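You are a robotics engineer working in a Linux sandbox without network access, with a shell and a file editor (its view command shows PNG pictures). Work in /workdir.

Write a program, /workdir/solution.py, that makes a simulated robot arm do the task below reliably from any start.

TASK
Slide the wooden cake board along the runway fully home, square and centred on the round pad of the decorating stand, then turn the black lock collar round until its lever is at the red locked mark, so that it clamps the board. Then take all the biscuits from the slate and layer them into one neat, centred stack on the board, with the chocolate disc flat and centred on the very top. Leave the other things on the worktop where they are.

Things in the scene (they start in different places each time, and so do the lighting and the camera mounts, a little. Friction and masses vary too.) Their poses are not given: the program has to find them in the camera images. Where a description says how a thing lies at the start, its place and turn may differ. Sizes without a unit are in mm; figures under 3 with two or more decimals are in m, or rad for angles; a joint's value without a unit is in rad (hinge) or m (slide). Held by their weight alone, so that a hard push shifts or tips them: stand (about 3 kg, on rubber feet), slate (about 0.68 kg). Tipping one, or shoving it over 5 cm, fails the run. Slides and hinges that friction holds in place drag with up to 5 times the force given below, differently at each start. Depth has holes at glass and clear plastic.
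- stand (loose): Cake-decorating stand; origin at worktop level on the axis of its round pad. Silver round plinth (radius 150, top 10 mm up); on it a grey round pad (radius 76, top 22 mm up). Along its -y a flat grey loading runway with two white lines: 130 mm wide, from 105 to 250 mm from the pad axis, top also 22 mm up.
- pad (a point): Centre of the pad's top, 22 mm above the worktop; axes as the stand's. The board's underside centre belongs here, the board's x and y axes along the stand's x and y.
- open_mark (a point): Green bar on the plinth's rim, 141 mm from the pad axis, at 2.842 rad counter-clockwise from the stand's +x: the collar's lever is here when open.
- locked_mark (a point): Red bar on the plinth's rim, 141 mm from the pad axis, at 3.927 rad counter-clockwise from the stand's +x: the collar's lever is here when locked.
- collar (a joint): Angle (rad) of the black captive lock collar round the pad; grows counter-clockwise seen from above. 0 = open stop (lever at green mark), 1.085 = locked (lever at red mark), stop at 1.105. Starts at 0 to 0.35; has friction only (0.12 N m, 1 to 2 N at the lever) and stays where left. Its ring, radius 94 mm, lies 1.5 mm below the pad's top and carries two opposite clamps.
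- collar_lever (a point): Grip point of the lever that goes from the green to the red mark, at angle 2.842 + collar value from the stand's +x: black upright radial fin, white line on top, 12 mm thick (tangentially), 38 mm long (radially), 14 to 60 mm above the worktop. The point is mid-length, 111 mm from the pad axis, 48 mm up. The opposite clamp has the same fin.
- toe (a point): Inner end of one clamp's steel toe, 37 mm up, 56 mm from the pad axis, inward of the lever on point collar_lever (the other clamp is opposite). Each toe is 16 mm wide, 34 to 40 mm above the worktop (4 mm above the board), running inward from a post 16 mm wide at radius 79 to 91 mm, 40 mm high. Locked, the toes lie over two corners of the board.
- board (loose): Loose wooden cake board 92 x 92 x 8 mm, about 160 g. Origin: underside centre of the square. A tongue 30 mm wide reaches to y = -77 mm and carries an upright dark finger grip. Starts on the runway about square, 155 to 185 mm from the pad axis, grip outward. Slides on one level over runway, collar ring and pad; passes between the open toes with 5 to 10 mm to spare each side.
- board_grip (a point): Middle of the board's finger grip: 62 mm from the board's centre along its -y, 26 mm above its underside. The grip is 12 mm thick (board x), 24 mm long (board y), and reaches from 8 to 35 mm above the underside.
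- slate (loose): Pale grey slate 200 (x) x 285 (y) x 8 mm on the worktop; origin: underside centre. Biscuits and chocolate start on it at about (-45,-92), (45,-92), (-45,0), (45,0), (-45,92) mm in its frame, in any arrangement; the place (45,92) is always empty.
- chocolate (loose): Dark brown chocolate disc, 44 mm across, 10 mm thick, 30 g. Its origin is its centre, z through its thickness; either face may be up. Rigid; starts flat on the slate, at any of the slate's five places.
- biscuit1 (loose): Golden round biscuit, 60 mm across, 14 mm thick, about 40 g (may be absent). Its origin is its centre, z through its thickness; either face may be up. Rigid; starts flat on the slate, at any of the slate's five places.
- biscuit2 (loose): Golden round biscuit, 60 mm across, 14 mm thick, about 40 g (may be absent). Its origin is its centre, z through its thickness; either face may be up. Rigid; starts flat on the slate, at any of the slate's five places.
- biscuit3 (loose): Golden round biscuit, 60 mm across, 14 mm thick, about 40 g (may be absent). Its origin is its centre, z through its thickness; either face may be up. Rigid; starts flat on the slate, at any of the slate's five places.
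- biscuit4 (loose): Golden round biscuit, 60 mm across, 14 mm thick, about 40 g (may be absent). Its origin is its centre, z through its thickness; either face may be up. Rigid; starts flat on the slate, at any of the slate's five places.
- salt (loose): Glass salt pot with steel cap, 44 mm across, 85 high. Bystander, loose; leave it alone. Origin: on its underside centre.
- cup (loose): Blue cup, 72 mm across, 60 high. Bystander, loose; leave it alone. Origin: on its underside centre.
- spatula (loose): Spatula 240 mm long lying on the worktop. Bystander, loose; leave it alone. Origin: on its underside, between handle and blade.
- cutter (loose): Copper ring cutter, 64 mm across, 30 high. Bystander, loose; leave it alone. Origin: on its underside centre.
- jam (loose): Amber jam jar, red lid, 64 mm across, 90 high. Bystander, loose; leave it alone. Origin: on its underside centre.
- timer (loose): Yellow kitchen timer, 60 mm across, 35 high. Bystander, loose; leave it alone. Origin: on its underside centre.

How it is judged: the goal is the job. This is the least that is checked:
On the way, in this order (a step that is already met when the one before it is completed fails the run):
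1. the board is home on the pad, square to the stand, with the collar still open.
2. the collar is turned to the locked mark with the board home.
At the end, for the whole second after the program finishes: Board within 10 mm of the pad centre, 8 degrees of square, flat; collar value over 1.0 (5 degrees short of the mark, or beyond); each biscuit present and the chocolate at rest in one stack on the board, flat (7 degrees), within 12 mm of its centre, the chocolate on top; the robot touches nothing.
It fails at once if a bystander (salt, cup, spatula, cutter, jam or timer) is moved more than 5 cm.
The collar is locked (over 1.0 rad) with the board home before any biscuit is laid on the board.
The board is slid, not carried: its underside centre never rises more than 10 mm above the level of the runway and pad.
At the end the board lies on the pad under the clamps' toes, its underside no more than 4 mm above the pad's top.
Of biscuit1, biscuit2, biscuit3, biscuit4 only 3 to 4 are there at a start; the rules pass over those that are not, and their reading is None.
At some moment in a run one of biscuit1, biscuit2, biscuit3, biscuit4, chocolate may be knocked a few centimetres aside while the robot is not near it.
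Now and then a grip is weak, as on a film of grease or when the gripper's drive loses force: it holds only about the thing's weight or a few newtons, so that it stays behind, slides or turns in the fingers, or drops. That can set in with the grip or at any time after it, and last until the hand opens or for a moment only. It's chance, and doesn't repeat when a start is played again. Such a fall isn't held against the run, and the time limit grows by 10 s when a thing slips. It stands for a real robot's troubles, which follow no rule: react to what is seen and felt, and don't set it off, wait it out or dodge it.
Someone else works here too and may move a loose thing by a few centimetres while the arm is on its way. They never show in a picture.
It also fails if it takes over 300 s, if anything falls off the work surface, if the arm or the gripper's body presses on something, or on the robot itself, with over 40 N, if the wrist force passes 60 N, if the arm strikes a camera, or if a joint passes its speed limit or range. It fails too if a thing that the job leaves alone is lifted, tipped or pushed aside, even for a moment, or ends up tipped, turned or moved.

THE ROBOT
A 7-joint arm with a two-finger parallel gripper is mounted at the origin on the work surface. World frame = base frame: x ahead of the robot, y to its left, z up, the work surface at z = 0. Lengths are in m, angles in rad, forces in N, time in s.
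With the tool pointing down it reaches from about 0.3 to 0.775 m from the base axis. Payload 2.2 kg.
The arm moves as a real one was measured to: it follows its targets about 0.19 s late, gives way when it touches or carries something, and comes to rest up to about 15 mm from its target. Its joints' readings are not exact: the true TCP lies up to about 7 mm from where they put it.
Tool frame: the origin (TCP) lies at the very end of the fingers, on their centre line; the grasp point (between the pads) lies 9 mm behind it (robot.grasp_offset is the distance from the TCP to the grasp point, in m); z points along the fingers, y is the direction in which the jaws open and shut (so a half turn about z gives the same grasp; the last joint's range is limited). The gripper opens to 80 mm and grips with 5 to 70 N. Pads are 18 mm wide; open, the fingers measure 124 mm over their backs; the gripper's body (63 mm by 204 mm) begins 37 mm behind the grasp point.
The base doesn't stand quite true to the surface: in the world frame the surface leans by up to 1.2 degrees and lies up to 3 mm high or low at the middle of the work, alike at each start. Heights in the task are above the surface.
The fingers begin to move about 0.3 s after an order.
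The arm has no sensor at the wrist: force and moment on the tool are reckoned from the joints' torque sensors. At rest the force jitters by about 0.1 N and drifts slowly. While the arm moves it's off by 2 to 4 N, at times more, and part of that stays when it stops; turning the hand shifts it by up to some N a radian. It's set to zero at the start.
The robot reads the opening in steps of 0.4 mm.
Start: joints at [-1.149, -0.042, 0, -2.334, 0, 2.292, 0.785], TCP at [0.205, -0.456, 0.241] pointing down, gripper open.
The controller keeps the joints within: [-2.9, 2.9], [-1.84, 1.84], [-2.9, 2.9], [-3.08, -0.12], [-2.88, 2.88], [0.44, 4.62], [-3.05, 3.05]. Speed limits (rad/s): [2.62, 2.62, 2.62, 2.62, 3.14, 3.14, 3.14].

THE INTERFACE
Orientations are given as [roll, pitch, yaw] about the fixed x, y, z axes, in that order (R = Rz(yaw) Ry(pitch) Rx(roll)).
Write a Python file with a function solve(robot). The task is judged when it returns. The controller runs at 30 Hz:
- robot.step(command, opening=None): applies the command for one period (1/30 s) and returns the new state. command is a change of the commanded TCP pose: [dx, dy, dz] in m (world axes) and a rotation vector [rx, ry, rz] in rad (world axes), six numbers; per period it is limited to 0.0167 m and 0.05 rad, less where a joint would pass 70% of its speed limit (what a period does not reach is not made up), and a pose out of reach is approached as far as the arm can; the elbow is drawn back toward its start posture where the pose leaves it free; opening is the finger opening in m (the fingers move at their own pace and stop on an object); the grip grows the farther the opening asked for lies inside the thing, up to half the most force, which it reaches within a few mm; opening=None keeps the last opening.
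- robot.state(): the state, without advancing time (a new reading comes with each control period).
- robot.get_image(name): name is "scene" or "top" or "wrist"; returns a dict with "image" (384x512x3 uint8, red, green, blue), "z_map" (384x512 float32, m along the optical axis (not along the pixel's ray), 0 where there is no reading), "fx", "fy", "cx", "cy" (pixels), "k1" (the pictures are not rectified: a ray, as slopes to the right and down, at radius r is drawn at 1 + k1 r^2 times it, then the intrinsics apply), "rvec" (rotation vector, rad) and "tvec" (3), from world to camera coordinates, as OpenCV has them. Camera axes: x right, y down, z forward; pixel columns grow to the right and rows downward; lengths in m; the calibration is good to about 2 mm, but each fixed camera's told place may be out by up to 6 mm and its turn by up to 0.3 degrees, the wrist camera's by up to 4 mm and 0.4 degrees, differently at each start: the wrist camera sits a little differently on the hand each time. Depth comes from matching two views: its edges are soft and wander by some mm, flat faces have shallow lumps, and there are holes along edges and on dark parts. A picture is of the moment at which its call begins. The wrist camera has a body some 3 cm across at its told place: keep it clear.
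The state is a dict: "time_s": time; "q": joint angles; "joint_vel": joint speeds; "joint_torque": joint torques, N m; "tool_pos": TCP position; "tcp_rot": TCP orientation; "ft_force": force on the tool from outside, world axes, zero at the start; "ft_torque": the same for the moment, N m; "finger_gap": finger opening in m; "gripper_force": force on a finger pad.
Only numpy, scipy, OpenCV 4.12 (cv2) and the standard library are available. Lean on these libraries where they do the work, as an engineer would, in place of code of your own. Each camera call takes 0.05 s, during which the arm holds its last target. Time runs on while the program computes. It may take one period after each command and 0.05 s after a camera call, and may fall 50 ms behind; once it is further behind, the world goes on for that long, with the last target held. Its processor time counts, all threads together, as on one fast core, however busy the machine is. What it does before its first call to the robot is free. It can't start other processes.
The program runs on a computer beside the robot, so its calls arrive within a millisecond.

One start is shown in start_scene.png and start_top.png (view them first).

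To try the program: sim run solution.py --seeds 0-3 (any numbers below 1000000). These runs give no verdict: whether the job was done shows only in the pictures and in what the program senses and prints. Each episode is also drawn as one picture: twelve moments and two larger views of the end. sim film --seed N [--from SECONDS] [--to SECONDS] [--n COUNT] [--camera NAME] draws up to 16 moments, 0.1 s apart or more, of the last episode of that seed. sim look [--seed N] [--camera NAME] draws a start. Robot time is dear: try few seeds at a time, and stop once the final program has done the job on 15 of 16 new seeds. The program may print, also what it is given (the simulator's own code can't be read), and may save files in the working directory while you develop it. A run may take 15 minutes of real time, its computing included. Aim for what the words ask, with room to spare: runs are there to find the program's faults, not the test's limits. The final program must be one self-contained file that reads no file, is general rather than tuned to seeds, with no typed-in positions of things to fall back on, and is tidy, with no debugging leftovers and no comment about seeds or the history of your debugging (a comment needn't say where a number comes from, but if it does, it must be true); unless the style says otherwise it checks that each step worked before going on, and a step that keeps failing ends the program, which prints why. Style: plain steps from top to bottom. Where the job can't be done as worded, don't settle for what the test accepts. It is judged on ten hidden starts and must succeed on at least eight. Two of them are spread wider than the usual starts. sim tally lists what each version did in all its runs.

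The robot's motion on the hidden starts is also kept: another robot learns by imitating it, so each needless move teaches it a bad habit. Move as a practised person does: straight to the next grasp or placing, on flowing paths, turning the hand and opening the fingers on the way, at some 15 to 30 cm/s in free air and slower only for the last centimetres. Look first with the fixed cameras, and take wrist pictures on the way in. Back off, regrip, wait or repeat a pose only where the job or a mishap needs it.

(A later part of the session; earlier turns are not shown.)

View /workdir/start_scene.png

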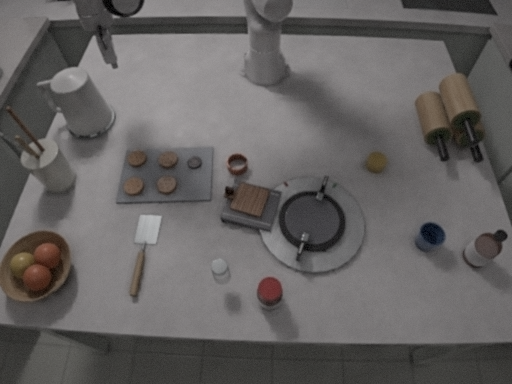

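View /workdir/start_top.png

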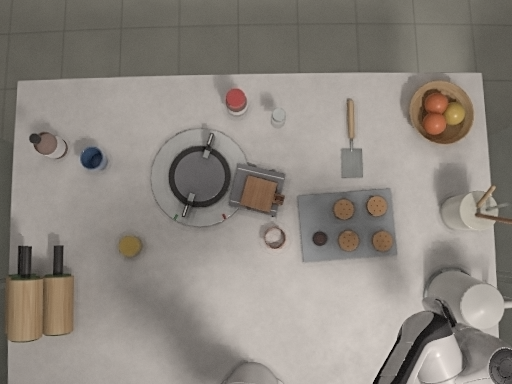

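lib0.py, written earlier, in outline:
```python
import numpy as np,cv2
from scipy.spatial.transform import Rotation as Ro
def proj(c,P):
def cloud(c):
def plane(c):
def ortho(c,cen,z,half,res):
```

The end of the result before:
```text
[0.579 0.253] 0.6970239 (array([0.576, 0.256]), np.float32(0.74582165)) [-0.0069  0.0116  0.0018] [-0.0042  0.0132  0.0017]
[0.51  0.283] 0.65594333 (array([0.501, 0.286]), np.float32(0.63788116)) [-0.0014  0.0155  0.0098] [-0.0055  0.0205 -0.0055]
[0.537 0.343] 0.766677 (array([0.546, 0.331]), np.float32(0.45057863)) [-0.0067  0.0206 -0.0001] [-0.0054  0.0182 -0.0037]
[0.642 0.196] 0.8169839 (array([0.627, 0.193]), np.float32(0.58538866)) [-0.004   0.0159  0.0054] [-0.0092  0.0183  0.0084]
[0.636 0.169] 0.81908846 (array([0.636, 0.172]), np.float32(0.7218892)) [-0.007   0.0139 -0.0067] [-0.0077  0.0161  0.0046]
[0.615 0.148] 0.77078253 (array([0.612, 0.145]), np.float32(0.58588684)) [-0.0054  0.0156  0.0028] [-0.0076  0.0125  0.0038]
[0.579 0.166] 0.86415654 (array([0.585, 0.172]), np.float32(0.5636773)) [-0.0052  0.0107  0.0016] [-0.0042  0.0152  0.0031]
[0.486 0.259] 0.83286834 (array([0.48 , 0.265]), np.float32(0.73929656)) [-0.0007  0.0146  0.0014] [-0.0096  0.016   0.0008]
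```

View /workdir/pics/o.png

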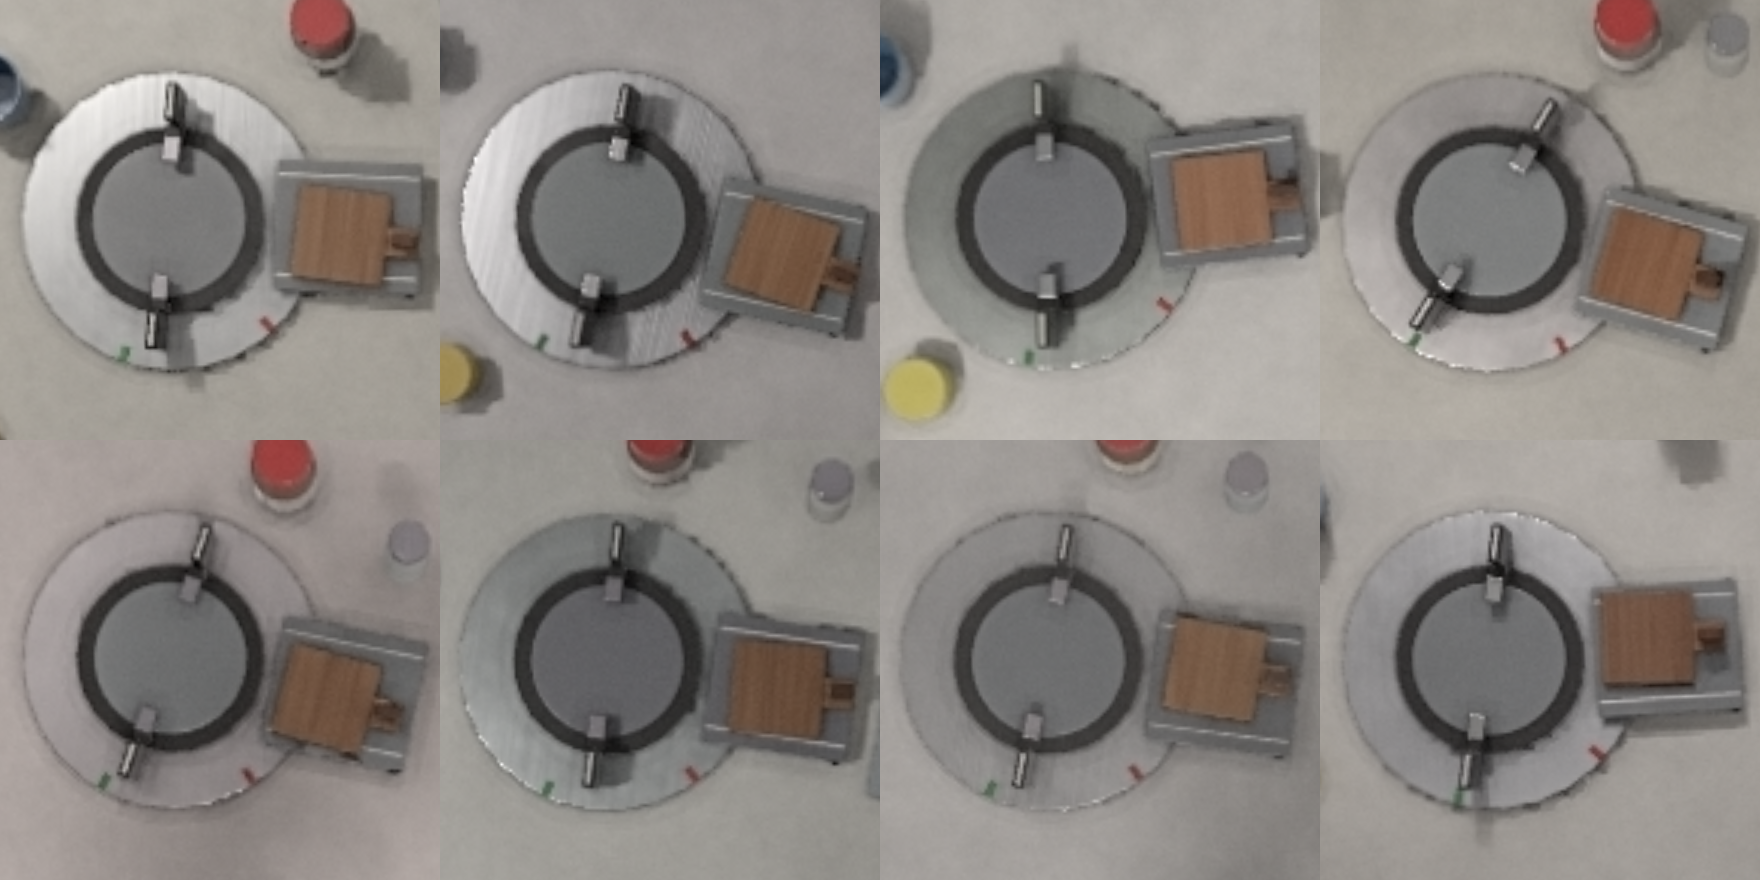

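```bash
cd /workdir; (cat lib0.py; cat <<'E'
import pickle,time
def solve(robot):
    log=[];pics=[]
    top=robot.get_image('top');c,_=ring(top)
    a=np.linspace(-np.pi,np.pi,720,endpoint=False)
    P=np.stack([c[0]+.141*np.cos(a),c[1]+.141*np.sin(a),a*0+.01],-1)[None]
    col=cv2.remap(top['image'],proj(top,P),None,1)[0].astype(float)
    g=col[:,1]-(col[:,0]+col[:,2])/2;r=col[:,0]-col[:,1]
    sc=np.minimum(np.roll(g,0),np.roll(r,-124));yaw=(a[sc.argmax()]-2.842+np.pi)%(2*np.pi)-np.pi
    print(c,yaw)
    s=robot.state();cur=np.r_[s['tool_pos'],s['tcp_rot'][2]]
    def snap(tag):
        s=robot.state();im=robot.get_image('wrist');pics.append((tag,s,im,robot.state()))
    def go(p,T,op=None,hold=20,mid=()):
        nonlocal cur
        p=np.array(p,float);p0=cur.copy();n=int(T*30)
        for i in range(1,n+hold+1):
            u=min(1,i/n);t=p0+(p-p0)*(10*u**3-15*u**4+6*u**5);d=t-cur;cur=t
            s=robot.step([*d[:3],0,0,d[3]],op);log.append((cur.copy(),s))
            if i in mid:snap('mov')
    def S(x,y):return c+np.array([[np.cos(yaw),-np.sin(yaw)],[np.sin(yaw),np.cos(yaw)]])@[x,y]
    go([*S(0,-.2),.25,yaw+1.571],4,.04,mid=(70,85,100));snap('a')
    go([*S(0,-.23),.16,yaw+1.571],1);snap('b')
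    go([*S(0,-.23),.10,yaw+1.571],1,.012);snap('c')
    go([*S(0,-.06),.10,yaw+1.571],2,0,mid=(30,));snap('d')
    go([*S(-.07,-.02),.18,yaw+.5],1.5,.04);snap('e')
    go([*S(0,0),.14,yaw+.785],1,.08);snap('f')
    pics.append(('top',s,robot.get_image('top'),s));pics.append(('scene',s,robot.get_image('scene'),s))
    go([.45,-.2,.14,yaw+.785],2.2,.08,mid=(30,45,55));snap('g')
    pics.append(('top',s,robot.get_image('top'),s));pics.append(('scene',s,robot.get_image('scene'),s))
    go([.45,-.2,.07,yaw+.785],1,.08);snap('h')
    for d in ([.003,0,0,0],[.003,0,0,0],[-.003,0,0,0],[-.003,0,0,0],[0,.003,0,0],[0,-.003,0,0],[0,0,.003,0],[0,0,-.003,0]): go(cur+d,.2,hold=15)
    pickle.dump((log,pics,top),open('data/dyn_%d.pkl'%time.time_ns(),'wb'))
E
) > probe2.py; sim run probe2.py --seeds 0-1; pip list 2>/dev/null | grep -i matpl; python3 -c "import matplotlib"
```

```text
seed 0: ran (26.93 s)
  peaks (forces smoothed over 0.04 s; joint_speed as a share of its limit): {'wrist_N': 1.73, 'joint_speed': 0.44}
  printed:
    [0.642 0.196] -0.2763659995683354
seed 1: ran (26.93 s)
  peaks (forces smoothed over 0.04 s; joint_speed as a share of its limit): {'wrist_N': 2.15, 'joint_speed': 0.44}
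  printed:
    [0.537 0.343] 0.13378637465033227
seed 0 drawn, picture: /workdir/pics/film_10_0.png
seed 1 drawn, picture: /workdir/pics/film_10_1.png
2 run
Traceback (most recent call last):
  File "<string>", line 1, in <module>
    import matplotlib
ModuleNotFoundError: No module named 'matplotlib'
```

```bash
cd /workdir; cat > v2.py <<'E'
from lib0 import *
import pickle,glob
np.set_printoptions(precision=1,suppress=True,linewidth=200)
fs=sorted(glob.glob('data/dyn_*'))
log,pics,top=pickle.load(open(fs[0],'rb'))
for i,(c,s) in enumerate(log):
    if i%6==0:
        e=s['tcp_rot']
        print(i,round(s['time_s'],2),c[:3]*1e3,(s['tool_pos']-c[:3])*1e3,np.degrees([e[0]%(2*np.pi)-np.pi,e[1],e[2]-c[3]]),s['ft_force'],round(s['finger_gap']*1e3,1))
ims=[p[2]['image'][...,::-1] for p in pics]
print([p[0] for p in pics])
ims+=[ims[0]*0]*(20-len(ims))
cv2.imwrite('pics/w.png',np.vstack([np.hstack(ims[i:i+4]) for i in range(0,20,4)]))
for t,s,im,s2 in pics:
    R=Ro.from_rotvec(im['rvec']).as_matrix(); c=-R.T@im['tvec'];Rt=Ro.from_euler('xyz',s['tcp_rot']).as_matrix()
    print(t,Rt.T@(c-s['tool_pos'])*1e3,s['time_s'],s2['time_s'])
E
python3 v2.py
```

View /workdir/pics/w.png

```text
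0 0.08 [ 204.5 -455.8  240.3] [ 0. -0.  0.] [-0.   0.1 -0. ] [-0.1 -0.2  0.1] 80.4
6 0.28 [ 205.2 -454.9  240.3] [-0.7 -0.8 -0. ] [-0.   0.1 -0.3] [ 0.  -0.3  0.1] 80.4
12 0.48 [ 208.6 -450.8  240.4] [-3.9 -4.7 -0.2] [-0.   0.1 -1.5] [-0.3 -0.4 -0.7] 71.3
18 0.68 [ 216.3 -441.6  240.6] [ -7.9 -10.9  -1.7] [-0.   0.3 -3.4] [-2.4 -0.1 -0.6] 51.5
24 0.88 [ 229.2 -426.1  241. ] [-11.1 -18.5  -4.7] [-0.   0.7 -5.2] [-2.7 -1.4  0. ] 40.4
30 1.08 [ 247.6 -404.1  241.4] [-14.9 -25.8  -6.2] [-0.   0.9 -7. ] [-3.1 -1.2 -0.7] 40.0
36 1.28 [ 271.2 -375.7  242. ] [-19.  -31.9  -5.8] [-0.1  1.  -8.8] [-4.2 -0.9 -0.2] 40.0
42 1.48 [ 299.6 -341.7  242.7] [-22.9 -36.7  -5.2] [ -0.3   1.2 -10.3] [-5.  -1.6 -1. ] 40.0
48 1.68 [ 331.6 -303.3  243.5] [-25.9 -40.   -4.8] [ -0.3   1.2 -11.6] [-6.4 -1.8 -0.1] 40.0
54 1.88 [ 366.2 -261.8  244.4] [-28.  -41.7  -4.4] [ -0.3   1.1 -12.5] [-7.2 -2.5 -0.8] 40.0
60 2.08 [ 402.  -218.9  245.3] [-30.1 -41.4  -4.5] [ -0.2   1.1 -13. ] [-7.9 -3.4 -0.5] 40.0
66 2.28 [ 437.5 -176.3  246.2] [-35.3 -38.2  -3.9] [ -0.4   1.  -13. ] [-8.3 -2.9 -0.9] 40.0
72 2.53 [ 471.3 -135.7  247.1] [-30.4 -26.1   0.3] [ -0.8   0.5 -10.3] [-10.5  -5.5   0.1] 40.0
78 2.73 [502.3 -98.6 247.8] [-35.  -31.7   0. ] [ -0.6  -0.  -11.5] [-10.2  -8.6  -1.1] 40.0
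84 2.93 [529.1 -66.3 248.5] [-31.2 -27.8  -0.3] [ -0.7  -0.6 -10.6] [-8.9 -8.1 -0.3] 40.0
90 3.18 [551.1 -40.  249.1] [-23.5 -19.   -1.7] [-0.8 -0.8 -8.2] [-10.1 -11.   -0.7] 40.0
96 3.38 [567.6 -20.2 249.5] [-21.  -17.7  -1.5] [-0.8 -0.7 -7. ] [ -8.7 -10.7  -0.4] 40.0
102 3.63 [578.7  -6.9 249.8] [-12.6  -7.   -1.6] [-0.8 -0.7 -4.3] [ -8.3 -12.3  -1.1] 40.0
108 3.83 [584.9   0.5 249.9] [-9.8 -4.2 -2.2] [-0.7 -0.8 -3.2] [ -9.  -12.5  -0.4] 40.0
114 4.03 [587.2   3.3 250. ] [-5.9 -0.3 -2.1] [-0.6 -0.8 -2. ] [ -8.9 -11.4  -0.7] 40.0
120 4.23 [587.4   3.6 250. ] [-3.3  1.5 -2.3] [-0.6 -0.8 -1.2] [ -7.9 -12.4  -0.8] 40.0
126 4.43 [587.4   3.6 250. ] [-2.6  0.9 -2.4] [-0.7 -0.6 -0.9] [ -8.7 -11.7  -1.7] 40.0
132 4.63 [587.4   3.6 250. ] [-2.3  0.3 -2.5] [-0.7 -0.4 -0.8] [ -9.  -11.8  -0.6] 40.0
138 4.83 [587.4   3.6 250. ] [-2.2 -0.  -2.7] [-0.8 -0.2 -0.8] [ -8.9 -11.7  -0.7] 40.0
144 5.08 [587.1   2.6 246.8] [-1.8  0.7  0.3] [-0.8 -0.1 -0.7] [ -8.9 -11.5  -0.6] 40.0
150 5.28 [585.3  -4.  226.5] [-0.3  5.5 18.1] [-0.6  0.1 -0.7] [ -7.9 -11.1   0.5] 40.0
156 5.48 [582.3 -14.4 193.9] [ 0.3  9.2 33.7] [ 0.4  0.3 -0.7] [ -7.  -10.9   0.6] 40.0
162 5.68 [580.  -22.8 167.8] [-0.1  6.9 26.3] [ 0.8  0.2 -0.8] [ -8.3 -12.4  -0.1] 40.0
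168 5.88 [579.2 -25.3 160. ] [-1.8  1.1  5.7] [ 1.1  0.  -0.9] [ -7.3 -12.1   0.1] 40.0
174 6.08 [579.2 -25.3 160. ] [-1.9 -1.  -2.3] [ 1.1  0.1 -0.9] [ -8.  -10.2  -0.3] 40.0
180 6.28 [579.2 -25.3 160. ] [-1.5 -0.  -2.3] [ 1.   0.2 -0.7] [ -7.6 -11.5  -0.6] 40.0
186 6.48 [579.2 -25.3 160. ] [-1.4 -0.1 -2.4] [ 1.   0.3 -0.7] [ -7.5 -11.3   0.4] 40.0
192 6.73 [579.2 -25.3 159.5] [-1.4 -0.6 -2.1] [ 0.9  0.5 -0.6] [ -7.5 -10.7   0.2] 40.0
198 6.93 [579.2 -25.3 150.2] [-1.3 -0.8  7.2] [ 0.9  0.6 -0.6] [ -8.  -10.3   0.5] 40.0
204 7.13 [579.2 -25.3 130. ] [-1.7 -0.9 21.9] [ 0.7  0.6 -0.6] [ -7.7 -10.9   1.9] 24.2
210 7.33 [579.2 -25.3 109.8] [-2.7 -0.5 22.5] [ 0.7  0.5 -0.5] [ -8.3 -11.7   0.6] 12.3
216 7.53 [579.2 -25.3 100.5] [-3.3 -0.4  9.5] [ 0.9  0.4 -0.6] [ -6.8 -11.1   0.6] 11.9
222 7.73 [579.2 -25.3 100. ] [-3.9 -0.5 -0.8] [ 1.   0.4 -0.6] [ -7.2 -10.7  -0.4] 11.9
228 7.93 [579.2 -25.3 100. ] [-3.6 -0.6 -1.2] [ 0.9  0.5 -0.5] [ -6.6 -10.9   0.2] 11.9
234 8.13 [579.2 -25.3 100. ] [-3.6 -0.7 -1.3] [ 0.8  0.6 -0.5] [ -6.7 -10.9   0.5] 11.9
240 8.38 [579.2 -25.3 100. ] [-3.6 -0.9 -1.3] [ 0.8  0.7 -0.4] [ -7.6 -11.1   1.2] 11.9
246 8.58 [579.9 -23.1 100. ] [-4.2 -3.  -1.3] [ 0.8  0.7 -0.4] [ -7.5 -11.2   1.1] 11.9
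252 8.78 [582.6 -13.6 100. ] [ -6.8 -10.1  -1.3] [ 0.8  0.6 -0.3] [ -7.3 -12.7   0.3] 3.2
258 8.98 [587.9   5.1 100. ] [-10.6 -19.3  -0.4] [0.7 0.5 0.4] [ -8.3 -13.9  -0.3] 0.4
264 9.18 [595.3  31.4 100. ] [-13.1 -26.8   1.8] [0.3 0.4 0.8] [ -8.2 -14.    0.5] 0.4
270 9.43 [603.9  61.6 100. ] [-11.5 -22.5   2. ] [-0.4  0.1  0.8] [ -8.9 -12.8  -0.5] 0.4
276 9.63 [612.2  91.  100. ] [-12.3 -26.8   0.8] [-0.8 -0.1  0.8] [ -8.7 -13.1  -0.9] 0.4
282 9.83 [619.1 115.1 100. ] [-11.4 -25.2   0.9] [-0.8 -0.2  0.7] [ -7.2 -12.7  -0.6] 0.4
288 10.03 [623.5 130.8 100. ] [ -9.1 -16.3   1. ] [-0.8 -0.2  0.7] [ -8.6 -11.7  -1.3] 0.4
294 10.23 [625.4 137.4 100. ] [-6.3 -7.6  0.4] [-0.8 -0.3  0.7] [ -7.6 -13.5  -0.7] 0.4
300 10.43 [625.6 138.3 100. ] [-3.8 -2.8 -0.3] [-0.8 -0.3  0.7] [ -8.  -12.7  -0.9] 0.4
306 10.63 [625.6 138.3 100. ] [-2.9 -2.3 -0.5] [-0.7 -0.3  0.7] [ -8.3 -12.4  -0.2] 0.4
312 10.83 [625.6 138.3 100. ] [-2.8 -2.4 -0.4] [-0.7 -0.3  0.7] [ -8.5 -12.3   0. ] 0.4
318 11.03 [625.6 138.3 100. ] [-2.7 -2.7 -0.5] [-0.8 -0.2  0.7] [ -8.3 -12.   -0.7] 0.4
324 11.28 [625.  138.9 100.9] [-2.1 -3.5 -1.4] [-0.8 -0.2  1.4] [ -8.8 -12.4  -1.3] 0.4
330 11.48 [620.1 143.9 107.8] [ 2.7 -7.6 -8.3] [-0.8 -0.2  5.4] [ -8.5 -12.7  -1.4] 4.0
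336 11.68 [609.8 154.4 122.4] [ 11.6 -12.4 -21.4] [-0.6 -0.3 10.8] [ -7.1 -12.6  -1.1] 23.0
342 11.88 [596.2 168.3 141.7] [ 21.3 -13.3 -28.3] [-0.6 -0.3 14.6] [ -7.4 -11.7  -1.1] 39.2
348 12.08 [583.  181.8 160.5] [ 23.7 -10.4 -26.2] [-0.6 -0.4 14.9] [-8.9 -8.3 -0.4] 40.0
354 12.28 [573.5 191.5 173.9] [ 19.4  -5.6 -18.8] [-0.7 -0.5 11.5] [-8.2 -7.6 -1.2] 40.0
360 12.48 [569.5 195.5 179.5] [ 12.6  -1.  -10.3] [-0.7 -0.6  6.1] [-6.5 -5.3 -0.5] 40.0
366 12.68 [569.2 195.9 180. ] [ 8.   0.9 -5.6] [-0.6 -0.6  2.1] [-8.2 -5.  -1.6] 40.0
372 12.88 [569.2 195.9 180. ] [ 6.8  0.3 -6. ] [-0.6 -0.5  1.1] [-7.3 -4.3 -0.6] 40.0
378 13.08 [569.2 195.9 180. ] [ 6.4  0.2 -6.3] [-0.6 -0.5  0.8] [-6.9 -4.7 -0.1] 40.0
384 13.28 [569.2 195.9 180. ] [ 6.4  0.2 -6.3] [-0.6 -0.5  0.8] [-7.3 -5.2 -0.4] 40.0
390 13.53 [573.4 195.9 177.7] [ 2.2  0.2 -4. ] [-0.6 -0.5 -0.2] [-7.8 -4.7 -0.4] 40.0
396 13.73 [592.3 195.9 167.3] [-16.4  -0.3   6.2] [-0.6 -0.5 -4. ] [-7.3 -4.4 -0.6] 46.3
402 13.93 [618.9 196.  152.7] [-32.1  -1.7  16.7] [-0.4 -0.6 -6.1] [-11.7  -5.3  -0. ] 65.7
408 14.13 [637.8 196.  142.3] [-27.   -2.7  13.2] [-0.4 -0.8 -5. ] [-10.6  -5.5  -0.2] 79.6
414 14.33 [642. 196. 140.] [-11.6  -2.9   0.9] [-0.3 -0.7 -2.3] [-10.   -6.7  -0.6] 80.0
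420 14.53 [642. 196. 140.] [-4.1 -1.8 -4. ] [-0.2 -0.6 -1.2] [-10.5  -6.8   0.3] 80.0
426 14.73 [642. 196. 140.] [-2.9 -0.3 -2.4] [-0.2 -0.6 -1. ] [-10.3  -6.5  -1.4] 80.0
432 14.93 [642. 196. 140.] [-2.8 -0.  -2. ] [-0.3 -0.6 -0.9] [-9.8 -6.9 -1.5] 80.0
438 15.28 [641.6 195.2 140. ] [-2.3  0.5 -2. ] [-0.3 -0.6 -0.9] [-10.1  -6.9  -0.9] 80.0
444 15.48 [636.7 185.2 140. ] [ 2.8  9.6 -2. ] [-0.3 -0.6 -0.9] [-11.2  -6.1  -0.7] 80.0
450 15.68 [623.6 158.1 140. ] [15.8 27.7 -4.4] [-0.2 -0.3 -0.9] [-7.9 -3.2  0.5] 80.0
456 15.88 [601.7 112.9 140. ] [28.1 45.2 -9.4] [ 0.1  0.8 -0.9] [-8.5 -3.5 -0.4] 80.0
462 16.08 [572.9  53.4 140. ] [39.2 56.4 -9.6] [ 0.1  1.1 -0.9] [-8.2 -3.3 -0.5] 80.0
468 16.33 [540.5 -13.2 140. ] [37.7 46.6 -7.7] [-0.   1.4 -0.9] [-9.  -4.9  0.5] 80.0
474 16.53 [508.9 -78.4 140. ] [39.6 55.5 -7. ] [-0.   1.6 -0.7] [-8.4 -3.8 -0.2] 80.0
480 16.78 [ 482.1 -133.8  140. ] [24.8 28.8 -6.4] [ 0.   1.7 -0.7] [-9.2 -6.5 -1.3] 80.0
486 16.98 [ 463.  -173.2  140. ] [19.6 26.2 -4.9] [ 0.2  1.7 -0.7] [-7.6 -5.   0.2] 80.0
492 17.23 [ 452.8 -194.2  140. ] [ 9.  10.2 -4.5] [ 0.3  1.6 -0.5] [-9.1 -6.4  0. ] 80.0
498 17.43 [ 450.1 -199.9  140. ] [ 4.4  2.6 -4.5] [ 0.4  1.5 -0.4] [-9.1 -5.9 -0.4] 80.0
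504 17.63 [ 450. -200.  140.] [ 2.  -2.1 -4.6] [ 0.4  1.5 -0.4] [-9.6 -5.1 -2.2] 80.0
510 17.83 [ 450. -200.  140.] [ 2.  -1.9 -4.7] [ 0.4  1.5 -0.4] [-9.9 -4.6 -1.2] 80.0
516 18.03 [ 450. -200.  140.] [ 2.3 -1.3 -4.8] [ 0.5  1.4 -0.4] [-8.6 -5.6 -0.2] 80.0
522 18.38 [ 450.  -200.   139.8] [ 2.3 -1.3 -4.6] [ 0.6  1.3 -0.4] [-8.7 -5.8 -0.4] 80.0
528 18.58 [ 450.  -200.   131.5] [ 2.3 -1.1  3.5] [ 0.6  1.2 -0.4] [-8.4 -6.4  0.2] 80.0
534 18.78 [ 450.  -200.   109.4] [ 0.4  0.  21.6] [ 0.3  1.  -0.4] [-8.4 -5.6  1.3] 80.0
540 18.98 [ 450.  -200.    84.7] [-2.   0.9 28.6] [ 0.1  1.  -0.3] [-9.7 -6.1  0.6] 80.0
546 19.18 [ 450.  -200.    71.3] [-3.7  1.5 15.9] [ 0.2  1.1 -0.3] [-10.3  -6.2  -0.1] 80.0
552 19.38 [ 450. -200.   70.] [-5.8  2.2  0.8] [ 0.3  1.3 -0.3] [-9.6 -6.  -0.3] 80.0
558 19.58 [ 450. -200.   70.] [-5.5  2.1 -0.9] [ 0.3  1.2 -0.3] [-7.9 -5.1  1.2] 80.0
564 19.78 [ 450. -200.   70.] [-4.5  1.8 -0.3] [ 0.3  1.1 -0.3] [-9.1 -5.5  1.2] 80.0
570 19.98 [ 450. -200.   70.] [-4.5  2.  -0.4] [ 0.3  1.  -0.3] [-9.6 -5.7  1.1] 80.0
576 20.23 [ 453. -200.   70.] [-7.1  2.1 -0.3] [ 0.4  1.  -0.4] [-9.8 -5.9  0.2] 80.0
582 20.43 [ 453. -200.   70.] [-4.9  2.3  0.8] [ 0.3  0.8 -0.3] [-9.1 -7.1 -0.8] 80.0
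588 20.63 [ 453. -200.   70.] [-4.5  2.4  1. ] [ 0.3  0.7 -0.3] [-8.9 -6.7 -1.2] 80.0
594 20.83 [ 454.5 -200.    70. ] [-6.   2.4  0.9] [ 0.3  0.6 -0.3] [-9.1 -6.7 -0.5] 80.0
600 21.03 [ 456. -200.   70.] [-6.   2.5  1.6] [ 0.2  0.5 -0.3] [-9.8 -6.  -0.9] 80.0
606 21.23 [ 456. -200.   70.] [-4.6  2.7  1.9] [ 0.2  0.4 -0.2] [-10.4  -6.3   0.1] 80.0
612 21.43 [ 456. -200.   70.] [-4.5  2.7  1.7] [ 0.2  0.4 -0.2] [-10.4  -5.7  -0. ] 80.0
618 21.63 [ 453. -200.   70.] [-1.6  2.6  1.6] [ 0.3  0.4 -0.3] [-10.3  -5.7  -0.7] 80.0
624 21.83 [ 453. -200.   70.] [-1.9  1.8  1.6] [ 0.3  0.3 -0.4] [-9.6 -4.8 -0.1] 80.0
630 22.03 [ 453. -200.   70.] [-2.   1.7  1.6] [ 0.3  0.3 -0.4] [-9.6 -5.   0.1] 80.0
636 22.23 [ 451.5 -200.    70. ] [-0.4  1.9  1.6] [ 0.4  0.3 -0.4] [-9.9 -5.1 -0.2] 80.0
642 22.43 [ 450. -200.   70.] [0.9 1.5 1.6] [ 0.4  0.2 -0.5] [-9.2 -4.6 -0.2] 80.0
648 22.63 [ 450. -200.   70.] [0.6 0.8 1.5] [ 0.4  0.2 -0.6] [-9.1 -5.3 -0.8] 80.0
654 22.83 [ 450. -200.   70.] [0.6 0.9 1.5] [ 0.4  0.2 -0.5] [-9.  -5.  -0.5] 80.0
660 23.03 [ 450. -197.   70.] [ 0.7 -1.8  1.5] [ 0.4  0.2 -0.4] [-9.3 -6.3 -0.3] 80.0
666 23.23 [ 450. -197.   70.] [0.7 0.2 1. ] [ 0.5  0.2 -0.2] [-10.   -5.9  -0.1] 80.0
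672 23.43 [ 450. -197.   70.] [0.8 0.6 0.9] [ 0.5  0.3 -0.2] [-9.8 -6.2 -0.4] 80.0
678 23.63 [ 450.  -198.5   70. ] [0.7 2.  0.9] [ 0.5  0.3 -0.1] [-9.8 -6.6 -0.5] 80.0
684 23.83 [ 450. -200.   70.] [0.2 2.3 0.9] [ 0.5  0.3 -0.2] [-8.8 -6.  -1.1] 80.0
690 24.03 [ 450. -200.   70.] [-0.4  0.9  0.9] [ 0.5  0.3 -0.4] [-8.7 -5.6 -1.6] 80.0
696 24.23 [ 450. -200.   70.] [-0.4  1.   0.9] [ 0.5  0.3 -0.3] [-8.3 -5.9 -1.4] 80.0
702 24.43 [ 450. -200.   73.] [-0.3  1.2 -2.1] [ 0.5  0.3 -0.3] [-8.1 -6.5 -0.9] 80.0
708 24.63 [ 450. -200.   73.] [-0.3  1.1 -2.1] [ 0.5  0.3 -0.3] [-8.6 -6.  -0.9] 80.0
714 24.83 [ 450. -200.   73.] [-0.3  1.1 -2.1] [ 0.5  0.3 -0.2] [-8.9 -5.8 -0.7] 80.0
720 25.03 [ 450.  -200.    71.5] [-0.4  1.1 -0.6] [ 0.5  0.3 -0.2] [-8.9 -5.8 -0.7] 80.0
726 25.23 [ 450. -200.   70.] [-0.4  1.1  0.9] [ 0.5  0.3 -0.2] [-8.9 -6.  -0.9] 80.0
732 25.43 [ 450. -200.   70.] [-0.4  1.1  0.9] [ 0.5  0.3 -0.2] [-8.8 -5.9 -0.7] 80.0
738 25.63 [ 450. -200.   70.] [-0.4  1.1  0.9] [ 0.5  0.3 -0.2] [-8.9 -6.  -0.7] 80.0
['mov', 'mov', 'mov', 'a', 'b', 'c', 'mov', 'd', 'e', 'f', 'top', 'scene', 'mov', 'mov', 'mov', 'g', 'top', 'scene', 'h']
mov [ 70.2  23.2 -91.8] 2.3833 2.4333
mov [ 70.2  23.2 -91.8] 2.9333 2.9833
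mov [ 70.2  23.2 -91.8] 3.4833 3.5333
a [ 70.2  23.2 -91.8] 4.8667 4.9167
b [ 70.2  23.2 -91.8] 6.5833 6.6333
c [ 70.2  23.2 -91.8] 8.3 8.35
mov [ 70.2  23.2 -91.8] 9.35 9.4
d [ 70.2  23.2 -91.8] 11.0667 11.1167
e [ 70.2  23.2 -91.8] 13.2833 13.3333
f [ 70.2  23.2 -91.8] 15.0 15.05
top [ -300.2  -379.7 -1037. ] 0.05 0.05
scene [  -53.2 -1007.2  -706.6] 0.05 0.05
mov [ 70.2  23.2 -91.8] 16.15 16.2
mov [ 70.2  23.2 -91.8] 16.7 16.75
mov [ 70.2  23.2 -91.8] 17.0833 17.1333
g [ 70.2  23.2 -91.8] 18.1667 18.2167
top [ -300.2  -379.7 -1037. ] 0.05 0.05
scene [  -53.2 -1007.2  -706.6] 0.05 0.05
h [ 70.2  23.2 -91.8] 19.9833 20.0333
```

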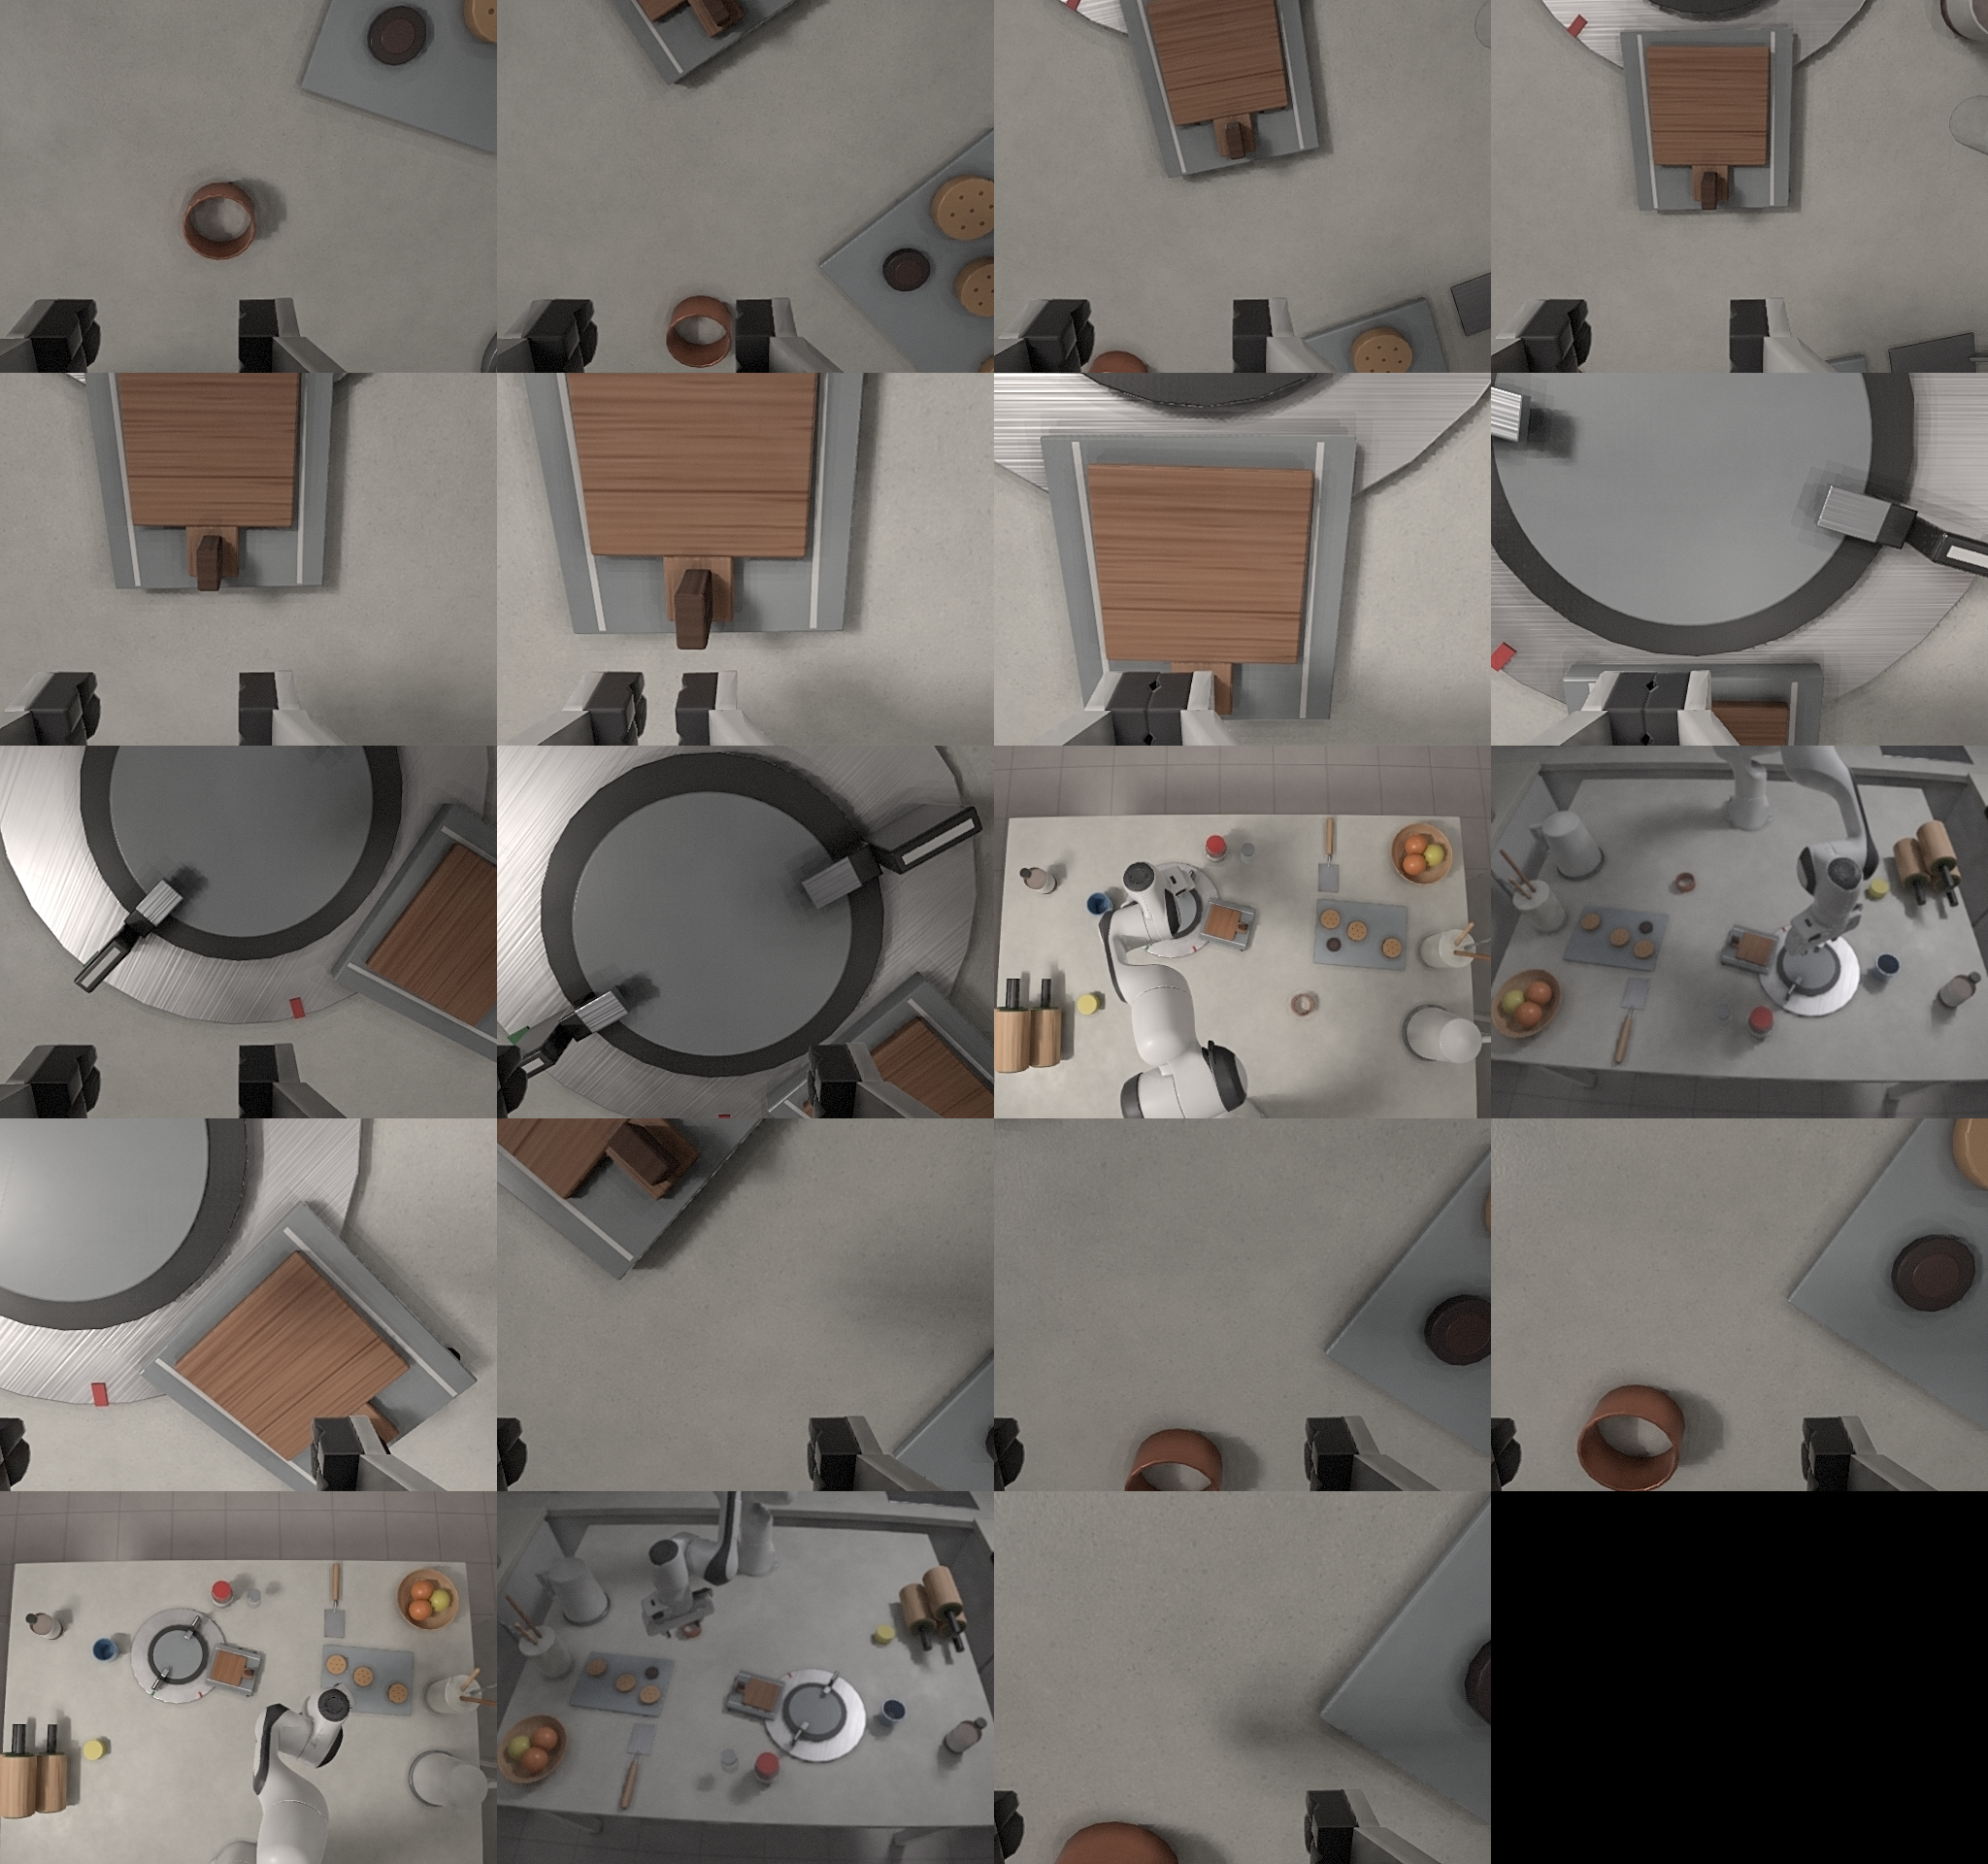

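```bash
cd /workdir; cat > v3.py <<'E'
from lib0 import *
import pickle,glob
np.set_printoptions(precision=2,suppress=True,linewidth=200)
D=[pickle.load(open(f,'rb')) for f in sorted(glob.glob('data/start_*'))]
o=[];sc=[]
for d in D:
    c=d['wrist'];s=d['state'];Rt=Ro.from_euler('xyz',s['tcp_rot']).as_matrix()
    P=(cloud(c)-s['tool_pos'])@Rt*1e3
    im=np.clip(c['image'][270:,290:450,::-1]*1.6,0,255).astype('u1')
    h=cv2.applyColorMap(np.clip(np.nan_to_num(P[270:,290:450,0]-4)/12*255,0,255).astype('u1'),cv2.COLORMAP_TURBO)
    o.append(cv2.resize(np.vstack([im,h]),None,fx=3,fy=3,interpolation=0))
    Q=P[(P[...,2]<20)&(P[...,1]>0)]
    m=(Q[:,1]>np.percentile(Q[:,1],1)+3)&(Q[:,1]<np.percentile(Q[:,1],1)+10)&(Q[:,2]>-15)&(Q[:,2]<-5)
    print(np.percentile(Q[:,1],1),np.percentile(Q[:,2],99.5),np.median(Q[m,0]),Q[m,0].std())
cv2.imwrite('pics/f.png',np.vstack([np.hstack(o[:4]),np.hstack(o[4:])]))
for f in sorted(glob.glob('data/dyn_*')):
  log,pics,top=pickle.load(open(f,'rb'))
  for t,s,c,s2 in pics:
    if t in('top','scene'):continue
    P=cloud(c)[::3,::3].reshape(-1,3);P=P[np.isfinite(P[:,2])]
    z=P[:,2]-(-.0055*(P[:,0]-.5)+.0155*P[:,1]);hh,e=np.histogram(z,np.arange(-.02,.05,.0005))
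    from scipy.signal import find_peaks
    from scipy.ndimage import gaussian_filter1d as G
    pk=find_peaks(G(hh*1.,1.5),height=100)[0]
    k=abs(z-e[pk[0]])<.003;w=np.linalg.lstsq(np.c_[P[k,:2],np.ones(k.sum())],P[k,2],rcond=None)
    print(t,s['tool_pos'],(e[pk]+.00025)*1e3,w[0][:2]*1e3,np.sqrt(w[1]/k.sum())*1e3)
E
python3 v3.py
```

View /workdir/pics/f.png

```text
39.97113500550183 12.70563082572275 9.514128127752913 0.43199229101876396
40.1061838465166 13.874352268173153 6.143781507555997 0.454724083972045
37.18213944068475 11.998946230949793 7.7584674964363165 0.4058371008933783
41.516573772071844 13.837432294626128 6.85104648926497 0.4256805561778293
40.02880340181618 12.476293568304255 5.112971317852065 6.002533762817374
40.91341937444517 11.962428129412478 11.525618770761476 6.153878038606191
41.20656268900669 12.708611754235426 9.189496211809075 0.44299266049391767
38.73141384602433 11.070810566855203 8.940536692318172 0.437086336574047
mov [ 0.42 -0.19  0.24] [ 4.25 15.25] [-5.    2.92] [0.75]
mov [ 0.5  -0.09  0.25] [ 5.75 16.75 26.75] [-2.63  1.61] [0.74]
mov [ 0.56 -0.03  0.25] [ 6.75 27.75 34.75] [-1.1   1.17] [0.75]
a [0.59 0.   0.25] [ 7.25 14.75 28.25 35.25] [-0.08  0.83] [0.76]
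b [ 0.58 -0.03  0.16] [ 6.75 27.75 35.25] [-0.39  1.48] [0.68]
c [ 0.58 -0.03  0.1 ] [ 6.25 28.25 35.25] [-0.19  2.31] [0.65]
mov [0.59 0.03 0.1 ] [ 6.75 15.75 28.25 36.25] [1.1  3.16] [0.66]
d [0.62 0.14 0.1 ] [ 8.25 17.75 27.75] [3.22 6.38] [0.68]
e [0.58 0.2  0.17] [ 4.75 15.75 28.75 37.25] [7.77 9.43] [0.68]
f [0.64 0.2  0.14] [ 8.75 15.75 18.25 28.75 37.75] [-2.39 17.6 ] [0.83]
mov [0.6  0.09 0.13] [ 4.75  7.75 16.75 28.25 36.75] [2.05 7.53] [0.56]
mov [ 0.52 -0.08  0.13] [ 5.75 15.25 27.75 35.25] [0.06 5.82] [0.65]
mov [ 0.47 -0.16  0.14] [ 5.25 14.75] [-2.59  4.86] [0.66]
g [ 0.45 -0.2   0.14] [ 5.25 14.25 24.75] [-3.87  4.59] [0.68]
h [ 0.45 -0.2   0.07] [ 5.25 14.25] [-2.78  6.38] [0.63]
mov [ 0.4  -0.11  0.24] [ 3.75  9.25 14.25 28.75] [-2.69 -0.43] [0.75]
mov [0.48 0.01 0.25] [ 5.25 15.25] [1.93 0.42] [0.73]
mov [0.53 0.1  0.25] [ 7.25 15.75 28.25 35.25] [4.99 2.25] [0.78]
a [0.56 0.14 0.25] [ 7.75 28.25 35.75] [6.42 2.2 ] [0.78]
b [0.57 0.11 0.16] [ 7.25 28.25 35.25] [6.1  2.73] [0.69]
c [0.56 0.11 0.1 ] [ 6.75 28.25 35.25] [6.29 3.79] [0.65]
mov [0.55 0.17 0.1 ] [ 7.25 15.75 27.75 36.25] [7.16 5.26] [0.67]
d [0.54 0.28 0.1 ] [ 8.75 17.75 27.75] [4.55 9.89] [0.72]
e [0.48 0.32 0.17] [ 3.75 15.75 28.75 37.75] [ 7.84 10.67] [0.63]
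f [0.53 0.34 0.14] [15.25 18.75 28.25 38.25] [ 5.65 10.87] [0.79]
mov [0.53 0.2  0.13] [ 4.75  7.75 15.25 27.25 36.75] [5.23 6.96] [0.59]
mov [ 0.49 -0.03  0.13] [ 4.75 14.25] [1.71 4.4 ] [0.67]
mov [ 0.46 -0.15  0.14] [ 6.75 13.25 27.75] [-1.56  3.87] [0.83]
g [ 0.45 -0.2   0.14] [ 6.25 13.25 27.25] [-2.7   1.94] [0.71]
h [ 0.45 -0.2   0.07] [ 6.25 13.25 26.75] [-3.23  3.39] [0.68]
```

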